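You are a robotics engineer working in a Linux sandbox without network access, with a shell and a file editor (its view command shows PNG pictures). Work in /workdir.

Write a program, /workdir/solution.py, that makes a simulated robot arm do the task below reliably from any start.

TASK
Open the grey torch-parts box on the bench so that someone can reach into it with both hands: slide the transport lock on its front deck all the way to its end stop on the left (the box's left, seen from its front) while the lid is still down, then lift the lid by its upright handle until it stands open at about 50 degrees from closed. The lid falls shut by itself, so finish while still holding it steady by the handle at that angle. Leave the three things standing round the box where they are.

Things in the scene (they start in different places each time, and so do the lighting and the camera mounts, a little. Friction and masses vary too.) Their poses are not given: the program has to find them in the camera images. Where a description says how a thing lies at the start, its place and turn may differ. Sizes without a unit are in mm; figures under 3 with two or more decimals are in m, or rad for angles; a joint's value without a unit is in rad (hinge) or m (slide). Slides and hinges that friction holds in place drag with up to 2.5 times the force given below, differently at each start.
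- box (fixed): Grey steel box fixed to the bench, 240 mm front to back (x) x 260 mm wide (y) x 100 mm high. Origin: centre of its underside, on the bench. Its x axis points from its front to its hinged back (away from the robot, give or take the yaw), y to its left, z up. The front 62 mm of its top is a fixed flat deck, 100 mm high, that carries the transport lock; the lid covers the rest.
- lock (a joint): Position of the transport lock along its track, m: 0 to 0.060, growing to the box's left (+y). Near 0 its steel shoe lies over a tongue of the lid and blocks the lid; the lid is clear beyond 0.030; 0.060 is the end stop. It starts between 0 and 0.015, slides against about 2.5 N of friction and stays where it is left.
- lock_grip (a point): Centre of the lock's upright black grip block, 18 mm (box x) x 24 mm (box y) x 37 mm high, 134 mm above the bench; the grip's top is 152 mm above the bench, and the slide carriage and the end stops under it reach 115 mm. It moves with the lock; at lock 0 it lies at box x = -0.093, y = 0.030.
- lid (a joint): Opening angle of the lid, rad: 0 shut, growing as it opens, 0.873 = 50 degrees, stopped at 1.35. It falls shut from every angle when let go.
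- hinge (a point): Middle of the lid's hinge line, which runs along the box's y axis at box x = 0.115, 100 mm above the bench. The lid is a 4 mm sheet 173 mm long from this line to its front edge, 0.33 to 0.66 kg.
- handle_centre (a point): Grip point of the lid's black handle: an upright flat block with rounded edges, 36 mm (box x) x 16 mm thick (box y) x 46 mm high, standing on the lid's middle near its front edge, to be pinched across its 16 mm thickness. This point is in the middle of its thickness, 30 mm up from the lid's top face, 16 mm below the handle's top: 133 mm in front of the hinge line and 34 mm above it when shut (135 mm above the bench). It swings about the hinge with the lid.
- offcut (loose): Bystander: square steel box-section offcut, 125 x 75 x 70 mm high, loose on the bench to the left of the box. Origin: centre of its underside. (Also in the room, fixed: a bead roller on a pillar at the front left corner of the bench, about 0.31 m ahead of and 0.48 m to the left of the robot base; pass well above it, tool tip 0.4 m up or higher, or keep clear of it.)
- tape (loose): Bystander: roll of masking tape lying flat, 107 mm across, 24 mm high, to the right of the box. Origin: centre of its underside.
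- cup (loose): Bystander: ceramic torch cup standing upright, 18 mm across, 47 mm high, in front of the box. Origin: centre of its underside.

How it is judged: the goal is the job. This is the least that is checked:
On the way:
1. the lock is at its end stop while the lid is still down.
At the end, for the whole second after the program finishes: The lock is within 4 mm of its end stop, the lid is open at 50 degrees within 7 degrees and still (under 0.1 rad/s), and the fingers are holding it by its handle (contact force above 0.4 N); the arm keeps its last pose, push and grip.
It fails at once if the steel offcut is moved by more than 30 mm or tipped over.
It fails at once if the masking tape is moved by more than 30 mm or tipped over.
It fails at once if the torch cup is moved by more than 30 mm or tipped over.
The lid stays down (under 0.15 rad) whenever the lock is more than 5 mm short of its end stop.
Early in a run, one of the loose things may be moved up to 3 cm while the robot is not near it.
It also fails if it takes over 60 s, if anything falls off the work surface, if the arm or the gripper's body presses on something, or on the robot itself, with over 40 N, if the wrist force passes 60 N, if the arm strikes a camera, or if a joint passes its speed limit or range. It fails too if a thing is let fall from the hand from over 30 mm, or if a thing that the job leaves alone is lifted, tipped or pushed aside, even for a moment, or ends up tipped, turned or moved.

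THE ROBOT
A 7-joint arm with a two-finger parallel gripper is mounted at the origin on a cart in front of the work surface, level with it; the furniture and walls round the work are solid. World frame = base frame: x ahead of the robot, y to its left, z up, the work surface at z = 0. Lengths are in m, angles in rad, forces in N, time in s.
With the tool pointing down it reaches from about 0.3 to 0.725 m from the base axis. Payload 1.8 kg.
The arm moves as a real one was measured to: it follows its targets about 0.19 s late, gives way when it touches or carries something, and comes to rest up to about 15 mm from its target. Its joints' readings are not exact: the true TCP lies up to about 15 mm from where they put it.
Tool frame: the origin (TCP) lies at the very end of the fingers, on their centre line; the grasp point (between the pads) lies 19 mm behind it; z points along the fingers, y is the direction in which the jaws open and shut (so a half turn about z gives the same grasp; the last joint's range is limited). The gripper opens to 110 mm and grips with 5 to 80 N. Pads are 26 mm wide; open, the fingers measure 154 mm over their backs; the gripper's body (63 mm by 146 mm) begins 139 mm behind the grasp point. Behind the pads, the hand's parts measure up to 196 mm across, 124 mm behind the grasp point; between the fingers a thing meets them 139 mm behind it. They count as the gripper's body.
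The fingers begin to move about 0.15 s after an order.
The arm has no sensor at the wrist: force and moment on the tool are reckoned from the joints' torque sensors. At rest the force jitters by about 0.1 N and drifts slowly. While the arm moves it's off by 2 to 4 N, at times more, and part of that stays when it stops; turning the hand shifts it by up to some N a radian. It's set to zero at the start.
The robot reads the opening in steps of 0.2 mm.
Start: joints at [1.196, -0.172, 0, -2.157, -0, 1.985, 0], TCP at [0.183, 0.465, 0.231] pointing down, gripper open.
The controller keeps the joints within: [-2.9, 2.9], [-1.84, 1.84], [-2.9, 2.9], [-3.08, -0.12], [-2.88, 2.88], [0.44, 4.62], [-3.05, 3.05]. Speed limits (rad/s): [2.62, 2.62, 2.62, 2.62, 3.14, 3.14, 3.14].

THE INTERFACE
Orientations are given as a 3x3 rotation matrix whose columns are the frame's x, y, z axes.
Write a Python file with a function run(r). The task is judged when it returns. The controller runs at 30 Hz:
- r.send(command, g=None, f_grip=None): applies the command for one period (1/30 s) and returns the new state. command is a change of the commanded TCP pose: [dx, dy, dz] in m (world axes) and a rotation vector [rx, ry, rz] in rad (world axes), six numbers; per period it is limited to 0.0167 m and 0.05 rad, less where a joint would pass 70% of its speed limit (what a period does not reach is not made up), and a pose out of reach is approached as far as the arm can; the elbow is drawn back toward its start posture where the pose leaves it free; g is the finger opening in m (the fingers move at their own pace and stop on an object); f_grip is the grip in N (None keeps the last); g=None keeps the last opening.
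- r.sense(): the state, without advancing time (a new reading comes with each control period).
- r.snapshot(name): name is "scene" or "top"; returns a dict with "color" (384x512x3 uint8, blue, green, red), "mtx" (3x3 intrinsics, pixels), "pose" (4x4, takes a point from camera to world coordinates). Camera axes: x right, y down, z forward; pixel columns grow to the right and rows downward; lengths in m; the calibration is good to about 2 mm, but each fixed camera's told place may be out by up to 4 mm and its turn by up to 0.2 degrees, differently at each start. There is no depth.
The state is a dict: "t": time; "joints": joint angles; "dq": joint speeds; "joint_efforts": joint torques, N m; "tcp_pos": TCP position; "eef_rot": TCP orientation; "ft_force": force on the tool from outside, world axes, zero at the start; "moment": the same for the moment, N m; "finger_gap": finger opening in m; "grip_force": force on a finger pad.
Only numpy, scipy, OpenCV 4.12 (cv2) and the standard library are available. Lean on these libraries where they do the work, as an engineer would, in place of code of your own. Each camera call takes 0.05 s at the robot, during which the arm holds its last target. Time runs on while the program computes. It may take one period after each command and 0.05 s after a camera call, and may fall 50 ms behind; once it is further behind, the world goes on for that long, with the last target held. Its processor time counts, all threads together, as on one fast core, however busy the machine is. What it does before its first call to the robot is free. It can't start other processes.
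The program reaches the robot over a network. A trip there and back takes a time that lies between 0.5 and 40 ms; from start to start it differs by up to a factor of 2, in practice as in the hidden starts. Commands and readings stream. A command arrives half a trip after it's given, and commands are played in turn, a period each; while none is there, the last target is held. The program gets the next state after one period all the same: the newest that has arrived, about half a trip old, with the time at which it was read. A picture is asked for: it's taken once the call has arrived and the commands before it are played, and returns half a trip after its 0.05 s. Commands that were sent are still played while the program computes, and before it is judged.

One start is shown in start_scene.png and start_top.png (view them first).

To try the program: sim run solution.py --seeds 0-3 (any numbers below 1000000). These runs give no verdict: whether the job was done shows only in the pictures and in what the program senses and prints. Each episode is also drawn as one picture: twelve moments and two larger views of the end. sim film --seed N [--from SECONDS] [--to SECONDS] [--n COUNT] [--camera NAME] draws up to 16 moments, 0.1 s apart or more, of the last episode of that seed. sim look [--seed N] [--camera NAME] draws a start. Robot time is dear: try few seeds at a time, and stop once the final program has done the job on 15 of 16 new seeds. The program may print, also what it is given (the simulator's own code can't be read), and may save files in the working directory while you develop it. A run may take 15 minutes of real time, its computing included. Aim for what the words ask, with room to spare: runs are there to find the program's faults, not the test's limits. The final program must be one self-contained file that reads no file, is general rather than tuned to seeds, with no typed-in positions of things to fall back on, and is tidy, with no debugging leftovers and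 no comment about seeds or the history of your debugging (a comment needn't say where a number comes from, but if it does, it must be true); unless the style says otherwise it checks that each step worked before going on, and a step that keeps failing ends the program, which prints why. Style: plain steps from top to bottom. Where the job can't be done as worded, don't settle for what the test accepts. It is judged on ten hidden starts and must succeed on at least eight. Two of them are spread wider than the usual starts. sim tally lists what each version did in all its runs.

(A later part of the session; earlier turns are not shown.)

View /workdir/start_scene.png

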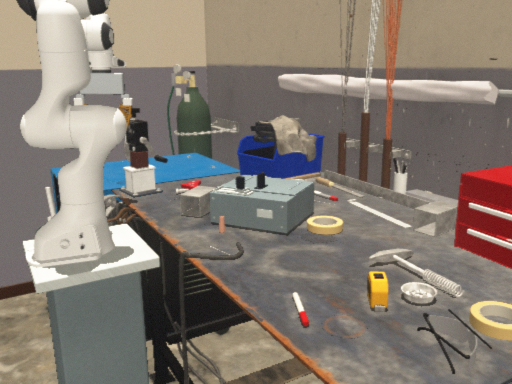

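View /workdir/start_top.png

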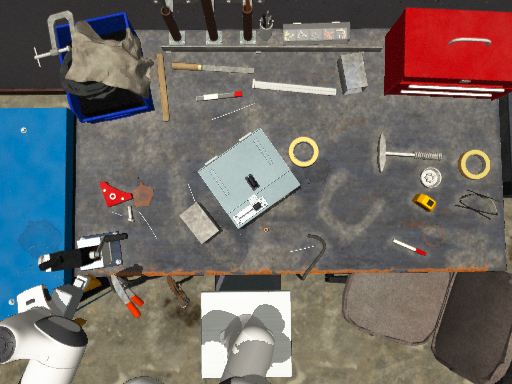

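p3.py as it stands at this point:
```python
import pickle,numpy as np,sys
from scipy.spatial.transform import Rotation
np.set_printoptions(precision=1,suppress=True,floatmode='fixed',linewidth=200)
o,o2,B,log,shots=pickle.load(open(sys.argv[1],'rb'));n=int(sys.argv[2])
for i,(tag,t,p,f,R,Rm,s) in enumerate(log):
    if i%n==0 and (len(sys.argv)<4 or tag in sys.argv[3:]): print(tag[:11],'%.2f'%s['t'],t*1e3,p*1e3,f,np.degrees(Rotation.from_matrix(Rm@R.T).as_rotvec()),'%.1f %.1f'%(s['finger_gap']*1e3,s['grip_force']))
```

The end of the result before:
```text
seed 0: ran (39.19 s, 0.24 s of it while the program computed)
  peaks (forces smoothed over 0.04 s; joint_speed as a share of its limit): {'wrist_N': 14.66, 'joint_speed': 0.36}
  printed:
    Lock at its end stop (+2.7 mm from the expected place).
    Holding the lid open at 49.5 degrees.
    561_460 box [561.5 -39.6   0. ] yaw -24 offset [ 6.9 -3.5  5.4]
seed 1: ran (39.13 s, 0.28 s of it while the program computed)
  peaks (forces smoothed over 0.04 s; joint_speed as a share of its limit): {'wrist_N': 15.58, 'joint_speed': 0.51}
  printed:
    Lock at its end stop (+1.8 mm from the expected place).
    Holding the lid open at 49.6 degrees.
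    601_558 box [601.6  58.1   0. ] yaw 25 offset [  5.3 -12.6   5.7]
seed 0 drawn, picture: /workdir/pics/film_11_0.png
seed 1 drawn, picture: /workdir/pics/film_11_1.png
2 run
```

View /workdir/pics/film_11_1.png

```bash
cd /workdir; python3 p3.py data/run_601_558.pkl 5
```

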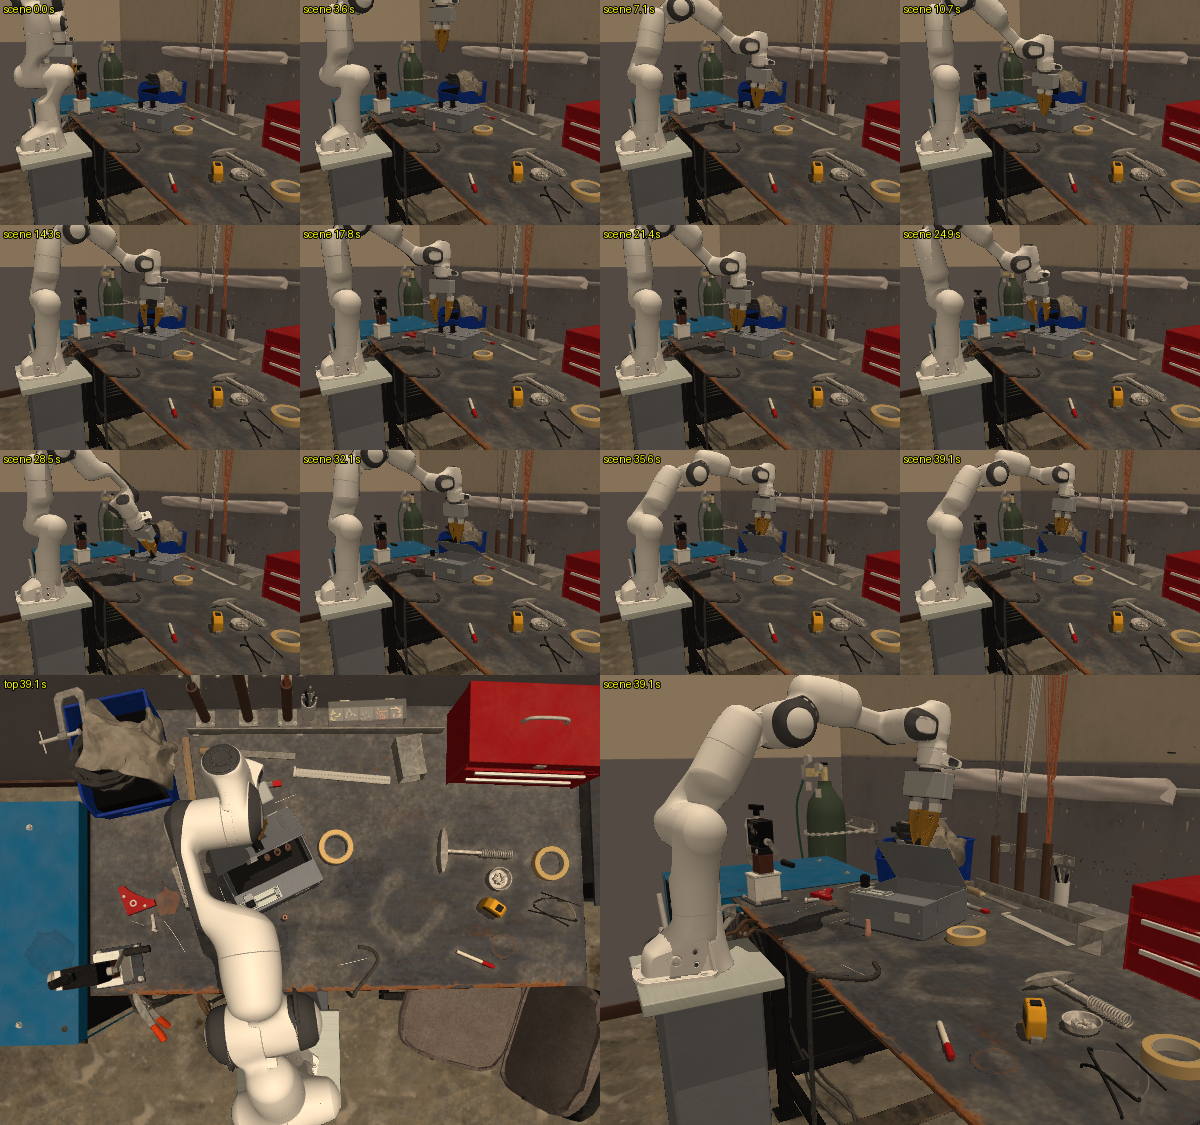

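```text
come_over_b 0.53 [-207.4  545.6  231.1] [-207.4  545.6  230.4] [ 0.1 -0.0 -0.0] [-0.0  0.0 -0.0] 110.4 0.0
come_over_b 0.69 [-207.4  545.6  255.5] [-207.4  545.6  230.4] [-0.1  0.0 -0.1] [ 0.0 -0.0 -0.0] 107.4 0.0
come_over_b 0.86 [-207.4  545.6  306.3] [-206.9  546.1  238.4] [-0.2  0.4 -2.7] [-0.0  0.0  0.0] 47.9 0.0
come_over_b 1.02 [-207.4  545.6  365.6] [-206.3  546.6  277.5] [ 0.1  0.8 -1.5] [-0.1  0.1 -0.0] 2.4 0.0
come_over_b 1.19 [-207.4  545.6  412.3] [-206.5  546.5  339.9] [1.0 0.9 0.3] [ 0.3 -0.4 -0.0] 0.5 0.0
come_over_b 1.36 [-207.4  545.6  430.0] [-209.0  544.0  397.8] [0.2 0.3 2.2] [ 0.9 -0.9  0.0] 0.5 0.0
come_over_b 1.52 [-207.4  545.6  430.0] [-210.9  542.3  428.7] [ 0.0 -0.4  2.2] [ 1.2 -1.3 -0.0] 0.5 0.0
come_over_b 1.69 [-206.0  541.2  430.0] [-209.5  543.6  430.5] [ 0.5 -0.0  0.7] [ 0.9 -1.0  0.3] 0.5 0.0
come_over_b 1.86 [-200.4  523.5  430.0] [-207.2  543.6  425.0] [-0.5  1.3  0.2] [ 0.5 -0.5  1.4] 0.5 0.0
come_over_b 2.02 [-190.7  493.1  430.0] [-200.9  534.0  424.5] [-0.2  1.8  0.4] [ 0.4 -0.2  2.4] 0.5 0.0
come_over_b 2.19 [-177.5  451.4  430.0] [-188.1  510.8  426.8] [-0.5  2.0 -1.1] [0.4 0.1 3.0] 0.5 0.0
come_over_b 2.36 [-161.2  400.4  430.0] [-171.9  471.6  428.8] [ 0.0  1.9 -0.4] [0.4 0.1 3.7] 0.5 0.0
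come_over_b 2.52 [-142.7  342.2  430.0] [-154.6  420.1  430.1] [-0.9  2.1 -0.2] [0.4 0.0 4.2] 0.5 0.0
come_over_b 2.69 [-122.9  279.8  430.0] [-136.9  360.6  430.4] [-0.8  1.2 -0.1] [ 0.4 -0.1  4.6] 0.5 0.0
come_over_b 2.86 [-102.5  215.8  430.0] [-120.2  296.5  429.6] [-0.9  1.0 -0.3] [ 0.5 -0.1  4.8] 0.5 0.0
come_over_b 3.02 [-82.7 153.3 430.0] [-109.4  231.3  426.3] [-1.2  0.5  0.6] [0.8 0.3 4.8] 0.5 0.0
come_over_b 3.19 [-64.2  95.2 430.0] [-97.4 168.2 425.2] [-2.1  0.5 -0.5] [1.0 0.2 4.6] 0.5 0.0
come_over_b 3.36 [-47.9  44.1 430.0] [-82.5 106.5 425.2] [-3.0  1.3 -0.1] [0.2 0.0 4.1] 0.5 0.0
come_over_b 3.52 [-34.7   2.4 430.0] [-65.1  54.8 425.0] [-1.4  1.3 -0.6] [ 0.1 -0.4  3.3] 0.5 0.0
come_over_b 3.69 [-25.0 -27.9 430.0] [-47.4  11.3 424.6] [-2.7  0.7 -1.3] [-0.1 -0.8  2.2] 0.5 0.0
come_over_b 3.86 [-19.4 -45.6 430.0] [-35.4 -21.7 424.1] [-2.9  1.7 -1.0] [-0.2 -0.7  1.0] 0.5 0.0
touch_lid 4.03 [-18.0 -50.0 429.7] [-27.4 -43.9 423.8] [-3.8  1.4 -0.2] [-0.3 -0.4 -0.2] 0.5 0.0
touch_lid 4.19 [-18.0 -50.0 417.7] [-22.1 -53.1 423.0] [-3.3  1.5 -0.4] [-0.6 -0.2 -0.8] 0.5 0.0
touch_lid 4.36 [-18.0 -50.0 390.2] [-19.6 -50.9 418.0] [-3.7  2.2  0.2] [-0.3  0.1 -0.4] 0.5 0.0
touch_lid 4.53 [-18.0 -50.0 350.1] [-13.7 -51.1 399.3] [-3.2  1.3  0.5] [ 0.1  0.1 -0.2] 0.5 0.0
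touch_lid 4.69 [-18.0 -50.0 302.2] [ -8.5 -55.5 361.4] [-3.1  0.9  0.9] [ 0.1  0.4 -0.0] 0.5 0.0
touch_lid 4.86 [-18.0 -50.0 251.9] [ -6.9 -57.5 312.9] [-2.2  0.3  1.4] [0.2 0.6 0.1] 0.5 0.0
touch_lid 5.03 [-18.0 -50.0 205.1] [ -7.9 -56.2 260.7] [-2.4  0.3  0.4] [0.4 0.8 0.2] 0.5 0.0
touch_lid 5.19 [-18.0 -50.0 167.2] [-12.0 -52.8 212.1] [-2.5  1.2  0.8] [0.6 0.9 0.2] 0.5 0.0
touch_lid 5.36 [-18.0 -50.0 142.5] [-17.1 -49.9 173.3] [-3.0  1.1  0.2] [0.6 0.8 0.2] 0.5 0.0
touch_lid 5.53 [-18.0 -50.0 134.0] [-20.2 -48.8 145.5] [-3.0  1.0  0.2] [0.4 0.9 0.2] 0.5 0.0
touch_lid 5.69 [-18.0 -50.0 134.0] [-21.3 -48.1 132.0] [-3.7  1.3 -0.0] [0.5 0.9 0.2] 0.5 0.0
touch_lid 5.86 [-18.0 -50.0 133.2] [-20.3 -47.9 130.7] [-3.8  0.9  0.7] [0.6 0.7 0.2] 0.5 0.0
touch_lid 6.03 [-18.0 -50.0 129.0] [-19.5 -47.7 130.5] [-4.2  1.2  0.6] [0.7 0.5 0.2] 0.5 0.0
touch_lid 6.19 [-18.0 -50.0 124.8] [-18.8 -47.3 129.7] [-4.2  1.2  0.8] [0.8 0.4 0.3] 0.5 0.0
touch_lid 6.36 [-18.0 -50.0 120.7] [-19.1 -46.6 126.9] [-4.3  1.6  0.7] [0.9 0.3 0.3] 0.5 0.0
touch_lid 6.53 [-18.0 -50.0 116.5] [-19.6 -46.2 123.0] [-3.8  1.2  0.8] [0.9 0.3 0.3] 0.5 0.0
touch_lid 6.69 [-18.0 -50.0 112.3] [-19.8 -46.2 118.7] [-3.4  1.6  1.1] [0.9 0.3 0.4] 0.5 0.0
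touch_lid 6.86 [-18.0 -50.0 108.2] [-19.8 -46.2 114.4] [-2.9  1.7  0.8] [0.9 0.3 0.4] 0.5 0.0
touch_lid 7.03 [-18.0 -50.0 104.0] [-19.8 -46.3 110.2] [-2.7  1.3  1.5] [0.9 0.3 0.5] 0.5 0.4
touch_lid 7.19 [-18.0 -50.0 103.2] [-19.7 -46.3 109.7] [-4.4  1.9  6.6] [1.0 0.2 0.5] 0.5 2.8
touch_front 7.36 [-18.5 -48.9 108.8] [-19.7 -46.3 104.0] [-4.6  1.8  7.9] [1.0 0.2 0.5] 0.5 3.5
touch_front 7.53 [-19.7 -46.3 134.0] [-19.1 -46.4 105.5] [-3.4  1.2 -0.6] [0.9 0.1 0.6] 0.5 0.0
touch_front 7.69 [-31.5 -46.6 134.0] [-15.8 -45.9 117.2] [-2.2  0.9 -0.2] [ 0.5 -0.4  0.6] 0.5 0.0
touch_front 7.86 [-63.0 -47.4 134.0] [-18.3 -46.9 128.1] [-1.1  1.0  0.9] [ 0.3 -0.8  0.6] 0.5 0.0
touch_front 8.03 [-103.8  -48.5  134.0] [-41.2 -50.1 128.6] [-0.8  0.3  0.6] [ 0.5 -0.0 -0.2] 0.5 0.0
touch_front 8.19 [-140.5  -49.4  134.0] [-80.7 -52.6 127.3] [-1.4  1.2  0.2] [ 0.8  1.0 -0.9] 0.5 0.0
touch_front 8.36 [-161.1  -50.0  134.0] [-121.3  -54.3  128.8] [-3.8  0.1  0.1] [ 1.0  1.3 -1.2] 0.5 0.0
touch_front 8.53 [-163.0  -50.0  134.0] [-150.7  -52.7  131.0] [-4.1  1.1 -0.0] [ 1.1  1.1 -1.3] 0.5 0.0
touch_front 8.69 [-163.0  -50.0  132.6] [-161.0  -48.8  132.4] [-3.8  1.3  0.2] [ 1.1  0.8 -1.2] 0.5 0.0
touch_front 8.86 [-163.0  -50.0  118.9] [-161.7  -47.2  131.5] [-3.2  1.0  0.8] [ 1.0  0.5 -1.1] 0.5 0.0
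touch_front 9.03 [-163.0  -50.0   99.5] [-162.0  -46.4  124.7] [-3.6  1.0  1.0] [ 0.8  0.2 -1.0] 0.5 0.0
touch_front 9.19 [-163.0  -50.0   88.3] [-163.8  -46.1  108.6] [-3.3  0.7  1.4] [ 0.6  0.2 -1.0] 0.5 0.0
touch_front 9.36 [-163.0  -50.0   88.0] [-165.8  -46.1   92.0] [-3.4  1.5 -0.0] [ 0.5  0.5 -0.9] 0.5 0.0
touch_front 9.53 [-163.0  -50.0   88.0] [-165.9  -46.4   86.3] [-3.1  1.1  0.2] [ 0.5  0.7 -0.9] 0.5 0.0
touch_front 9.69 [-158.0  -50.0   88.0] [-165.4  -46.8   86.4] [-3.1  1.3  0.6] [ 0.5  0.6 -0.9] 0.5 0.0
touch_front 9.86 [-153.0  -50.0   88.0] [-164.0  -46.1   86.6] [-3.7  1.2  0.5] [ 0.4  0.5 -0.7] 0.5 0.0
touch_front 10.03 [-148.0  -50.0   88.0] [-161.2  -45.0   87.4] [-4.2  1.2  0.1] [ 0.3  0.4 -0.4] 0.5 0.0
touch_front 10.19 [-143.0  -50.0   88.0] [-156.7  -45.2   88.2] [-3.4  0.9  0.4] [ 0.1  0.3 -0.1] 0.5 0.0
touch_front 10.36 [-138.0  -50.0   88.0] [-151.8  -46.0   88.2] [-3.6  0.7  0.1] [0.0 0.2 0.2] 0.5 0.0
touch_front 10.53 [-133.0  -50.0   88.0] [-146.8  -46.7   87.8] [-3.3  1.1  0.5] [-0.1  0.2  0.4] 0.5 0.0
touch_front 10.69 [-128.0  -50.0   88.0] [-141.5  -47.5   87.6] [-3.2  0.8 -0.0] [-0.2  0.2  0.7] 0.5 0.0
touch_front 10.86 [-123.0  -50.0   88.0] [-136.3  -48.2   87.5] [-2.6  0.8  0.4] [-0.3  0.1  0.9] 0.5 0.0
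touch_front 11.03 [-118.0  -50.0   88.0] [-131.0  -48.8   87.4] [-2.4  0.8 -0.1] [-0.4  0.0  1.0] 0.5 0.0
touch_front 11.19 [-113.0  -50.0   88.0] [-127.7  -49.0   86.8] [-5.7  1.3  1.6] [-0.4  0.1  1.0] 0.5 1.7
touch_front 11.36 [-109.0  -50.0   88.0] [-127.6  -49.2   86.1] [-7.6  0.7  2.5] [-0.2  0.4  0.9] 0.5 2.6
touch_front 11.53 [-109.0  -50.0   88.0] [-127.7  -49.2   86.1] [-8.5  0.5  2.7] [-0.0  0.7  0.9] 0.5 3.1
touch_front 11.69 [-137.6  -49.4   86.7] [-133.1  -49.3   86.1] [-7.7  1.2  2.6] [0.0 0.8 0.8] 0.5 2.7
touch_front 11.86 [-147.5  -49.2   89.2] [-136.0  -50.1   84.5] [-1.5  0.2  0.3] [0.1 1.0 0.6] 0.5 0.0
touch_front 12.03 [-142.9  -49.3  120.2] [-144.5  -51.4   82.6] [-2.8 -0.2 -1.6] [ 0.2  1.1 -0.0] 0.5 0.0
touch_front 12.19 [-136.8  -49.4  161.3] [-142.5  -52.7   98.3] [-3.1  0.6 -2.5] [-0.0  0.5 -0.1] 0.5 0.0
touch_front 12.36 [-134.0  -49.5  180.0] [-136.5  -52.7  137.3] [-3.2  0.4 -0.1] [-0.2  0.1  0.2] 0.5 0.0
touch_handl 12.53 [-131.8  -48.6  180.0] [-131.1  -53.3  172.8] [-3.0  1.4  3.0] [-0.6 -0.7  0.4] 0.5 0.0
touch_handl 12.69 [-109.4  -39.0  180.0] [-130.6  -52.2  180.3] [-3.6  1.3  1.3] [-0.7 -0.9  0.6] 12.1 0.0
touch_handl 12.86 [-72.0 -23.1 180.0] [-121.7  -45.6  179.0] [-5.0  0.8  0.5] [-0.8 -0.7  0.7] 64.9 0.0
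touch_handl 13.03 [-36.4  -7.9 180.0] [-91.8 -30.6 180.3] [-4.5  0.1  1.0] [-1.0 -1.0  0.8] 69.9 0.0
touch_handl 13.19 [-18.5  -0.2 180.0] [-53.9 -10.9 180.7] [-3.8  1.3  0.5] [-0.8 -1.2  1.0] 69.9 0.0
touch_handl 13.36 [-18.0   0.0 180.0] [-27.2   1.4 178.0] [-1.6  1.6  0.6] [-0.5 -1.1  1.1] 69.9 0.0
touch_handl 13.53 [-18.0   0.0 180.0] [-19.5   1.7 174.9] [-2.3  1.0  0.6] [-0.3 -0.8  1.0] 69.9 0.0
touch_handl 13.69 [-18.0   0.0 174.7] [-18.9   0.5 175.1] [-2.7  1.3  0.8] [-0.3 -0.7  0.9] 69.9 0.0
touch_handl 13.86 [-18.0   0.0 161.1] [-19.2   0.1 174.3] [-2.5  1.6  0.8] [-0.2 -0.6  0.9] 69.9 0.0
touch_handl 14.03 [-18.0   0.0 144.7] [-21.1   0.4 166.9] [-2.4  1.2  1.0] [0.0 0.0 0.8] 69.9 0.0
touch_handl 14.19 [-18.0   0.0 132.4] [-21.4   0.2 151.6] [-1.9  1.1  1.0] [0.2 0.4 0.8] 69.9 0.0
touch_handl 14.36 [-18.0   0.0 129.0] [-21.7   0.1 135.5] [-3.2  1.3 -0.0] [0.4 0.6 0.7] 69.9 0.0
touch_handl 14.53 [-18.0   0.0 129.0] [-21.9   0.1 127.5] [-3.4  1.6 -0.5] [0.4 0.7 0.7] 69.9 0.0
touch_handl 14.69 [-17.4  -0.0 128.8] [-21.3  -0.0 127.2] [-3.3  1.6  0.2] [0.4 0.7 0.7] 69.9 0.0
touch_handl 14.86 [-16.2   0.0 128.3] [-21.1  -0.0 127.2] [-3.2  1.6  0.1] [0.4 0.6 0.7] 69.9 0.0
touch_handl 15.03 [-15.0   0.0 127.8] [-20.7   0.1 127.3] [-3.3  1.4 -0.0] [0.3 0.6 0.8] 69.9 0.0
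touch_handl 15.19 [-14.8  -0.0 127.7] [-20.4   0.4 127.3] [-3.5  1.4  0.0] [0.3 0.6 0.8] 69.9 0.0
touch_handl 15.36 [-14.8  -0.0 127.7] [-20.1  -1.7 127.4] [ -5.1 -18.0  -2.0] [-0.0  0.5  0.9] 34.6 13.1
touch_handl 15.53 [-14.8  -0.0 127.7] [-20.1 -12.6 126.9] [-5.5 -3.2  2.4] [-0.7  0.2  0.3] 14.5 20.0
touch_handl 15.69 [-14.8  -0.0 127.7] [-20.1 -12.7 126.9] [-5.2 -2.5  2.0] [-0.7  0.2  0.3] 14.5 20.0
touch_handl 15.86 [-14.8  12.6 127.7] [-20.2  -0.0 126.9] [-5.4 -2.3  2.0] [-0.7  0.2  0.3] 14.5 20.0
touch_handl 16.02 [-14.8  12.6 127.7] [-19.6   1.5 126.9] [-3.8  0.8  0.4] [-0.7  0.2  0.5] 37.4 0.0
touch_handl 16.19 [-17.5   6.3 127.3] [-17.4   7.2 126.9] [-3.6  0.7  0.4] [-0.7  0.2  0.9] 68.7 0.0
touch_handl 16.36 [-20.1   0.0 126.9] [-17.8   6.2 126.9] [-3.4  1.3  0.3] [-0.7  0.2  0.8] 69.9 0.0
touch_handl 16.52 [-19.9   0.7 137.8] [-20.5  -0.9 126.9] [-3.5  1.0  0.2] [-0.8  0.3  0.2] 69.9 0.0
touch_handl 16.69 [-19.0   3.0 174.9] [-20.6  -3.2 128.7] [-3.7  1.5 -1.1] [-0.9  0.2 -0.1] 69.9 0.0
touch_handl 16.86 [-18.9   3.4 180.0] [-18.8  -4.2 150.7] [-2.8  1.5 -0.5] [-0.9  0.2 -0.1] 69.9 0.0
slide_lock 17.02 [-39.9  11.2 180.0] [-17.0  -4.7 174.4] [-3.4  0.7  1.5] [-1.2 -0.4 -0.1] 69.9 0.0
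slide_lock 17.19 [-79.0  25.8 180.0] [-25.5  -1.2 178.0] [-1.0  1.2  0.5] [-1.1 -0.2 -0.1] 69.9 0.0
slide_lock 17.36 [-93.0  31.0 180.0] [-56.7  10.8 173.9] [-1.8  0.4 -1.5] [-0.6  1.2 -0.1] 69.9 0.0
slide_lock 17.52 [-93.0  31.0 180.0] [-84.9  21.5 176.3] [-3.5  1.0 -0.1] [-0.4  1.7 -0.1] 69.9 0.0
slide_lock 17.69 [-93.1  32.1 180.1] [-94.0  25.0 179.7] [-2.8  1.4 -0.3] [-0.6  1.4 -0.1] 69.9 0.0
slide_lock 17.86 [-92.9  32.9 178.2] [-95.3  25.7 178.9] [-2.0  1.4  0.0] [-0.6  1.2 -0.1] 69.9 0.0
slide_lock 18.02 [-92.9  32.5 167.4] [-95.3  26.5 177.0] [-2.6  1.7  0.6] [-0.6  1.2 -0.1] 69.9 0.0
slide_lock 18.19 [-92.9  31.9 151.3] [-95.8  26.9 171.1] [-2.7  1.0  1.6] [-0.6  1.0 -0.0] 69.9 0.0
slide_lock 18.36 [-93.0  31.3 136.5] [-97.0  27.6 158.3] [-3.3  0.9  1.5] [-0.7  0.8  0.0] 69.9 0.0
slide_lock 18.52 [-93.0  31.0 129.2] [-97.8  28.1 141.9] [-3.6  1.4  0.8] [-0.6  0.9  0.0] 69.9 0.0
slide_lock 18.69 [-93.0  31.0 129.0] [-98.2  28.4 130.3] [-2.9  0.7  0.1] [-0.5  1.1  0.1] 69.9 0.0
slide_lock 18.86 [-93.0  31.0 129.0] [-97.8  28.3 127.7] [-3.2  0.4  0.5] [-0.5  1.1  0.1] 69.9 0.0
slide_lock 19.02 [-91.2  32.1 128.3] [-97.4  28.2 127.8] [-3.3  0.3  0.5] [-0.5  1.0  0.1] 69.9 0.0
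slide_lock 19.19 [-89.5  33.2 127.5] [-97.0  28.1 127.9] [-3.3  0.2  0.4] [-0.6  0.9  0.1] 69.9 0.0
slide_lock 19.36 [-87.9  34.4 126.8] [-96.4  28.6 128.0] [-3.1  0.0  0.2] [-0.6  0.9  0.1] 69.9 0.0
slide_lock 19.52 [-86.7  35.1 126.0] [-95.5  29.7 127.6] [-3.4 -0.5 -0.1] [-0.6  0.8  0.3] 69.9 0.0
slide_lock 19.69 [-86.5  35.2 125.9] [-94.7  30.7 126.6] [-3.6 -0.3  0.3] [-0.6  0.8  0.4] 69.9 0.0
slide_lock 19.86 [-86.5  35.2 125.9] [-94.4  31.1 125.9] [-3.6 -0.4  0.0] [-0.6  0.9  0.5] 34.4 0.0
slide_lock 20.02 [-86.5  35.2 125.9] [-94.3  30.9 125.8] [-4.2 -0.9  0.5] [-0.6  0.8  0.5] 22.3 20.0
slide_lock 20.19 [-86.5  35.2 125.9] [-94.3  30.9 125.8] [-4.3 -0.9  0.5] [-0.6  0.8  0.5] 22.3 20.0
slide_lock 20.36 [-86.5  39.2 125.9] [-94.3  30.9 125.8] [-4.4 -0.8  0.4] [-0.6  0.8  0.5] 22.3 20.0
slide_lock 20.52 [-86.5  45.9 125.9] [-94.3  31.1 125.8] [-5.0 -3.1  0.6] [-0.6  0.8  0.5] 22.3 20.0
slide_lock 20.69 [-86.5  52.6 125.9] [-94.2  31.4 125.8] [-6.3 -5.9  0.8] [-0.6  0.8  0.5] 22.3 20.0
slide_lock 20.86 [-86.5  59.2 125.9] [-93.8  32.8 125.7] [-9.5 -6.3  4.5] [-0.6  0.8  0.5] 22.3 20.0
slide_lock 21.02 [-86.5  65.9 125.9] [-93.8  37.4 125.7] [-8.9 -6.3  4.4] [-0.6  0.9  0.5] 22.3 20.0
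slide_lock 21.19 [-86.5  72.6 125.9] [-93.7  44.4 125.7] [-8.2 -6.6  3.7] [-0.6  0.9  0.5] 22.3 20.0
slide_lock 21.36 [-86.5  79.2 125.9] [-93.7  51.7 125.7] [-8.3 -5.9  3.6] [-0.6  1.0  0.5] 22.3 20.0
slide_lock 21.52 [-86.5  85.9 125.9] [-93.6  58.5 125.6] [-7.9 -5.5  4.1] [-0.6  1.0  0.5] 22.3 20.0
slide_lock 21.69 [-86.5  92.6 125.9] [-93.6  65.1 125.6] [-8.0 -5.4  4.2] [-0.6  1.1  0.5] 22.3 20.0
slide_lock 21.86 [-86.5  99.2 125.9] [-93.5  71.8 125.6] [-7.4 -5.0  4.3] [-0.6  1.1  0.6] 22.3 20.0
slide_lock 22.02 [-86.5 105.9 125.9] [-93.4  78.5 125.6] [-7.7 -5.3  3.5] [-0.7  1.1  0.6] 22.3 20.0
slide_lock 22.19 [-86.5 112.6 125.9] [-93.3  85.2 125.6] [-7.5 -5.1  3.5] [-0.7  1.2  0.6] 22.3 20.0
slide_lock 22.36 [-86.5 119.2 125.9] [-93.4  91.4 125.6] [ -6.8 -10.9   2.1] [-0.8  1.2  0.6] 22.3 19.9
slide_lock 22.52 [-86.5 125.9 125.9] [-93.3  91.4 125.6] [ -6.6 -10.6   2.6] [-0.9  1.2  0.4] 22.3 20.0
slide_lock 22.69 [-86.5 132.6 125.9] [-93.2  91.7 125.6] [ -6.5 -12.9   2.3] [-1.2  1.2  0.3] 22.3 20.0
slide_lock 22.86 [-86.5 132.6 125.9] [-93.2  91.8 125.6] [ -6.3 -14.5   2.3] [-1.6  1.2  0.3] 22.3 20.0
slide_lock 23.02 [-86.5 132.6 125.9] [-93.1  91.8 125.6] [ -6.4 -14.5   2.3] [-1.7  1.2  0.3] 22.3 20.0
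slide_lock 23.19 [-86.5 132.6 125.9] [-91.0 105.1 124.5] [-2.5  0.1  0.3] [-1.0  1.1  0.4] 56.9 0.0
slide_lock 23.36 [-91.1 104.4 125.7] [-90.1 114.0 124.1] [-3.1 -2.7  0.8] [-1.2  1.1  0.7] 69.7 1.5
slide_lock 23.52 [-93.2  91.8 125.6] [-91.3 108.1 124.1] [-1.8  2.7  0.1] [-1.0  1.1  0.1] 69.9 0.0
slide_lock 23.69 [-92.8  96.3 144.4] [-95.1  91.0 124.2] [-2.1  0.2 -0.2] [-0.9  1.1 -0.4] 69.9 0.0
slide_lock 23.86 [-92.0 104.4 178.7] [-94.4  87.6 129.1] [-2.7  0.1 -2.4] [-0.9  0.7 -0.6] 69.9 0.0
grasp_handl 24.02 [-91.9 104.6 180.0] [-90.4  93.7 156.2] [-2.4  1.6 -0.2] [-0.9  0.3 -0.1] 69.9 0.0
grasp_handl 24.19 [-88.8 100.8 180.0] [-88.0  97.3 176.5] [-3.7  1.7  0.7] [-1.0  0.9  0.3] 69.9 0.0
grasp_handl 24.36 [-81.6  92.2 180.0] [-87.2  97.4 179.3] [-3.8  1.9 -0.2] [-1.0  4.0  0.1] 69.9 0.0
grasp_handl 24.52 [-71.1  79.5 180.0] [-79.6  92.3 177.3] [-3.1  2.1 -0.3] [-0.8  6.9 -0.3] 69.9 0.0
grasp_handl 24.69 [-58.3  64.0 180.0] [-67.6  80.5 175.5] [-3.0  2.4 -0.1] [-0.5  8.7 -0.5] 69.9 0.0
grasp_handl 24.86 [-44.5  47.3 180.0] [-54.7  64.9 175.3] [-4.1  0.9 -0.0] [-0.2  9.5 -0.5] 69.9 0.0
grasp_handl 25.02 [-31.1  31.1 180.0] [-42.4  47.3 175.7] [-3.8  1.1 -0.8] [ 0.0  9.4 -0.5] 69.9 0.0
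grasp_handl 25.19 [-19.5  17.1 180.0] [-31.2  30.4 176.0] [-4.0  1.2 -1.0] [ 0.3  8.3 -0.5] 69.9 0.0
grasp_handl 25.36 [-10.9   6.7 180.0] [-22.0  18.4 177.9] [-4.3  2.0 -2.4] [ 0.7  6.4 -0.4] 69.9 0.0
grasp_handl 25.52 [ -6.2   1.0 180.0] [-15.4  10.1 179.8] [-4.8  1.2 -2.6] [ 1.1  3.8 -0.3] 69.9 0.0
grasp_handl 25.69 [ -5.4   0.0 180.0] [-14.8   5.8 176.3] [-4.3  1.5 -3.1] [ 1.1  1.6 -0.1] 69.9 0.0
grasp_handl 25.86 [ -5.4   0.0 180.0] [-14.3   4.8 174.7] [-4.2  1.6 -2.8] [1.0 0.9 0.1] 69.9 0.0
grasp_handl 26.02 [ -3.5  -1.0 181.1] [-12.8   4.0 175.9] [-4.1  1.2 -2.9] [0.8 0.6 0.2] 69.9 0.0
grasp_handl 26.19 [ -0.7  -2.5 182.5] [-11.1   3.4 177.4] [-4.6  1.3 -3.4] [0.7 0.5 0.2] 69.9 0.0
grasp_handl 26.36 [ -0.0  -3.0 181.1] [ -8.0   2.5 179.5] [-4.1  1.3 -3.5] [0.4 0.4 0.3] 69.9 0.0
grasp_handl 26.52 [ -1.0  -2.4 171.0] [ -6.3   1.2 179.6] [-4.4  0.9 -2.9] [0.4 0.3 0.1] 69.9 0.0
grasp_handl 26.69 [ -2.6  -1.5 155.4] [ -7.4   1.9 173.0] [-4.3  0.8 -1.7] [ 0.6  0.2 -0.1] 69.9 0.0
grasp_handl 26.86 [ -4.2  -0.7 139.7] [-10.7   2.2 159.2] [-4.6  0.5 -1.7] [ 0.6  0.2 -0.3] 69.9 0.0
grasp_handl 27.02 [ -5.2  -0.1 129.6] [-13.8   2.9 142.7] [-4.6  1.2 -3.0] [ 0.4  0.4 -0.4] 69.9 0.0
grasp_handl 27.19 [ -5.4   0.0 127.8] [-15.2   3.5 129.4] [-5.0  0.5 -3.1] [ 0.2  0.8 -0.4] 69.9 0.0
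grasp_handl 27.36 [ -5.4   0.0 127.8] [-14.8   2.5 123.7] [-5.0  0.8 -3.2] [ 0.0  1.0 -0.3] 69.9 0.0
grasp_handl 27.52 [ -3.4  -0.4 128.1] [-13.5   1.6 123.9] [-5.3  0.9 -3.3] [-0.1  1.0 -0.3] 69.9 0.0
grasp_handl 27.69 [ -0.4  -1.0 128.2] [-11.9   1.2 125.5] [-5.3  0.9 -3.3] [-0.1  0.8 -0.3] 69.9 0.0
grasp_handl 27.86 [  1.8  -1.4 127.7] [ -9.2   0.8 126.8] [-5.1  1.0 -3.1] [-0.2  0.7 -0.2] 69.9 0.0
grasp_handl 28.02 [  2.8  -1.6 127.1] [ -6.9   0.3 126.5] [-5.0  1.2 -3.1] [-0.3  0.7 -0.1] 69.9 0.0
grasp_handl 28.19 [  2.8  -1.6 127.1] [ -5.6  -0.0 125.3] [-4.6  1.1 -3.0] [-0.3  0.8 -0.1] 67.1 0.0
grasp_handl 28.36 [  2.8  -1.6 127.1] [ -4.5   3.3 124.1] [-8.4 -1.2  2.0] [0.0 0.8 0.3] 14.2 40.1
grasp_handl 28.52 [  2.8  -1.6 127.1] [ -4.5   3.0 124.3] [-8.4  2.4 -0.8] [-0.1  0.8  0.3] 14.2 40.0
grasp_handl 28.69 [  2.8  -1.6 127.1] [ -4.5   3.0 124.3] [-8.3  2.2 -1.3] [-0.2  0.8  0.3] 14.2 40.0
lift_lid 28.93 [ -2.3   1.6 125.2] [ -4.5   3.0 124.3] [-8.1  2.1 -1.3] [-0.2  0.8  0.3] 14.2 40.0
lift_lid 29.10 [ -4.5   3.0 124.4] [ -4.6   3.1 124.2] [-3.9  0.3 -0.9] [-0.2  0.6  0.3] 14.2 40.0
lift_lid 29.27 [ -4.4   3.0 125.0] [ -4.7   3.1 124.3] [-2.7 -0.2 -1.0] [-0.3  0.1  0.3] 14.2 40.0
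lift_lid 29.43 [ -4.1   3.0 126.3] [ -4.7   3.1 124.3] [-2.3 -0.5 -2.4] [-0.3 -0.5  0.3] 14.2 40.0
lift_lid 29.60 [ -3.6   3.0 128.3] [ -4.6   3.1 124.4] [-6.1  1.1 -1.9] [-0.4 -1.2  0.5] 14.2 39.9
lift_lid 29.77 [ -3.0   3.0 131.0] [ -4.6   3.1 124.3] [-8.9  1.7 -0.6] [-0.4 -1.5  0.8] 14.2 40.0
lift_lid 29.93 [ -2.1   3.0 134.2] [ -4.6   3.1 124.4] [-9.0  1.7 -1.6] [-0.3 -1.7  1.0] 14.2 40.0
lift_lid 30.10 [ -0.9   3.0 137.9] [ -3.9   3.0 127.0] [-10.3   2.7  -0.6] [-0.3 -1.9  1.0] 14.2 40.0
lift_lid 30.27 [  0.6   3.0 142.1] [ -2.4   2.9 131.3] [-9.8  3.4 -1.1] [-0.6 -2.3  0.9] 14.2 39.9
lift_lid 30.43 [  2.3   3.0 146.7] [ -1.1   3.0 135.6] [-5.0  2.0 -2.5] [-0.9 -2.7  0.8] 14.0 39.9
lift_lid 30.60 [  4.5   3.0 151.6] [  0.5   3.1 140.1] [-4.8  2.2 -2.6] [-0.9 -3.2  0.8] 14.0 39.9
lift_lid 30.77 [  7.0   3.0 156.7] [  2.5   3.1 145.4] [-1.7  1.4 -5.5] [-0.9 -3.7  0.8] 14.0 39.9
lift_lid 30.93 [  9.9   3.0 161.8] [  5.1   2.9 151.4] [-0.6 -0.6 -6.4] [-0.9 -4.2  0.7] 14.0 39.9
lift_lid 31.10 [ 13.1   3.0 167.0] [  7.3   2.7 156.1] [-1.3 -0.8 -6.1] [-0.8 -4.5  0.7] 14.2 40.0
lift_lid 31.27 [ 16.6   3.0 172.1] [  9.8   2.4 160.9] [-2.2 -1.0 -5.2] [-0.7 -4.7  0.7] 14.2 40.0
lift_lid 31.43 [ 20.4   3.0 177.0] [ 12.7   2.0 165.8] [-2.9 -1.5 -4.6] [-0.6 -4.8  0.7] 14.2 40.0
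lift_lid 31.60 [ 24.4   3.0 181.6] [ 15.9   1.6 170.7] [-3.7 -1.2 -4.5] [-0.5 -4.9  0.7] 14.2 40.0
lift_lid 31.77 [ 28.4   3.0 185.9] [ 19.3   1.2 175.4] [-3.6 -1.0 -4.7] [-0.5 -4.8  0.7] 14.2 40.0
lift_lid 31.93 [ 32.6   3.0 189.9] [ 22.9   0.8 179.8] [-3.6 -0.2 -4.0] [-0.4 -4.7  0.7] 14.2 40.0
lift_lid 32.10 [ 36.6   3.0 193.4] [ 26.6   0.4 183.9] [-3.4 -0.2 -4.1] [-0.3 -4.6  0.7] 14.2 40.1
lift_lid 32.27 [ 40.5   3.0 196.6] [ 30.3   0.0 187.7] [-3.9 -0.6 -2.9] [-0.2 -4.3  0.6] 14.2 40.1
lift_lid 32.43 [ 44.2   3.0 199.3] [ 34.0  -0.3 191.1] [-3.8  0.3 -2.1] [-0.2 -4.0  0.6] 14.2 40.1
lift_lid 32.60 [ 47.5   3.0 201.6] [ 37.5  -0.6 194.1] [-4.4 -0.2 -1.9] [-0.2 -3.7  0.5] 14.2 40.1
lift_lid 32.77 [ 50.4   3.0 203.4] [ 40.8  -0.8 196.7] [-4.6  0.1 -1.0] [-0.2 -3.3  0.5] 14.2 40.1
lift_lid 32.93 [ 52.8   3.0 204.9] [ 43.8  -1.0 198.9] [-4.2 -0.1 -0.8] [-0.2 -2.8  0.5] 14.2 40.1
lift_lid 33.10 [ 54.7   3.0 206.0] [ 46.4  -1.1 200.7] [-4.8  0.1 -0.6] [-0.2 -2.3  0.4] 14.5 40.1
lift_lid 33.27 [ 56.0   3.0 206.7] [ 48.5  -1.3 202.1] [-4.7 -0.0  0.1] [-0.1 -1.8  0.4] 14.5 40.1
lift_lid 33.43 [ 56.7   3.0 207.1] [ 50.2  -1.3 203.1] [-5.1  0.2  0.1] [-0.1 -1.2  0.4] 14.5 40.1
lift_lid 33.60 [ 56.8   3.0 207.2] [ 51.4  -1.4 203.9] [-5.6  0.5  0.3] [-0.1 -0.7  0.3] 14.5 40.1
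lift_lid 33.77 [ 56.8   3.0 207.2] [ 51.9  -1.4 204.2] [-5.5  0.5  0.2] [-0.1 -0.5  0.3] 14.5 40.1
lift_lid 33.93 [ 56.8   3.0 207.2] [ 52.0  -1.4 204.2] [-5.7  0.6  0.2] [-0.1 -0.4  0.3] 14.5 40.1
lift_lid 34.10 [ 58.4   3.0 207.9] [ 52.2  -1.4 204.3] [-5.7  0.6 -0.1] [-0.1 -0.4  0.3] 14.5 40.1
lift_lid 34.27 [ 60.0   3.0 208.6] [ 52.5  -1.4 204.5] [-5.8  0.5 -0.3] [-0.0 -0.3  0.3] 14.5 40.1
lift_lid 34.43 [ 61.4   3.0 209.2] [ 53.0  -1.4 204.7] [-6.2  0.3 -0.1] [-0.0 -0.1  0.3] 14.5 40.1
lift_lid 34.60 [ 62.6   3.0 209.7] [ 53.6  -1.4 205.0] [-6.3  0.4 -0.2] [-0.0  0.0  0.3] 14.5 40.0
lift_lid 34.77 [ 63.7   3.0 210.2] [ 54.0  -1.4 205.3] [-6.5  0.4 -0.2] [-0.0  0.1  0.2] 14.5 40.0
lift_lid 34.93 [ 64.6   3.0 210.6] [ 54.5  -1.4 205.6] [-6.6  0.2 -0.2] [-0.0  0.3  0.2] 14.5 40.0
lift_lid 35.10 [ 65.3   3.0 210.9] [ 55.0  -1.4 205.8] [-6.7  0.4 -0.2] [0.0 0.4 0.2] 14.5 40.0
lift_lid 35.27 [ 65.9   3.0 211.2] [ 55.3  -1.4 206.0] [-6.8  0.4 -0.3] [0.0 0.4 0.2] 14.5 40.0
lift_lid 35.43 [ 66.4   3.0 211.4] [ 55.6  -1.4 206.1] [-7.0  0.5 -0.2] [0.0 0.5 0.2] 14.5 40.0
lift_lid 35.60 [ 66.5   3.0 211.4] [ 56.0  -1.4 206.3] [-7.0  0.4 -0.3] [0.0 0.5 0.2] 14.5 40.0
lift_lid 35.77 [ 66.5   3.0 211.4] [ 56.1  -1.4 206.3] [-7.0  0.5 -0.2] [0.0 0.6 0.2] 14.5 40.0
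lift_lid 35.93 [ 66.5   3.0 211.4] [ 56.1  -1.5 206.4] [-7.0  0.6 -0.2] [0.0 0.6 0.2] 14.5 40.0
lift_lid 36.10 [ 66.5   3.0 211.4] [ 56.1  -1.5 206.4] [-7.1  0.6 -0.1] [0.0 0.6 0.2] 14.5 40.0
lift_lid 36.27 [ 66.5   3.0 211.4] [ 56.1  -1.4 206.3] [-7.1  0.6 -0.3] [0.0 0.6 0.2] 14.5 40.0
lift_lid 36.43 [ 66.5   3.0 211.4] [ 56.1  -1.4 206.4] [-7.1  0.6 -0.2] [0.0 0.6 0.2] 14.5 40.0
lift_lid 36.60 [ 66.5   3.0 211.4] [ 56.1  -1.4 206.3] [-7.1  0.5 -0.2] [0.0 0.6 0.2] 14.5 40.0
end 36.77 [ 66.5   3.0 211.4] [ 56.1  -1.4 206.4] [-7.0  0.5 -0.2] [0.0 0.6 0.2] 14.5 40.0
end 36.93 [ 66.5   3.0 211.4] [ 56.1  -1.4 206.4] [-7.1  0.6 -0.2] [0.0 0.6 0.2] 14.5 40.0
end 37.10 [ 66.5   3.0 211.4] [ 56.1  -1.4 206.4] [-7.0  0.5 -0.1] [0.0 0.6 0.2] 14.5 40.0
end 37.27 [ 66.5   3.0 211.4] [ 56.1  -1.4 206.4] [-7.2  0.7 -0.2] [0.0 0.6 0.2] 14.5 40.0
end 37.43 [ 66.5   3.0 211.4] [ 56.1  -1.4 206.3] [-7.2  0.6 -0.2] [0.0 0.6 0.2] 14.5 40.0
end 37.60 [ 66.5   3.0 211.4] [ 56.1  -1.5 206.3] [-7.0  0.5 -0.2] [0.0 0.6 0.2] 14.5 40.0
```

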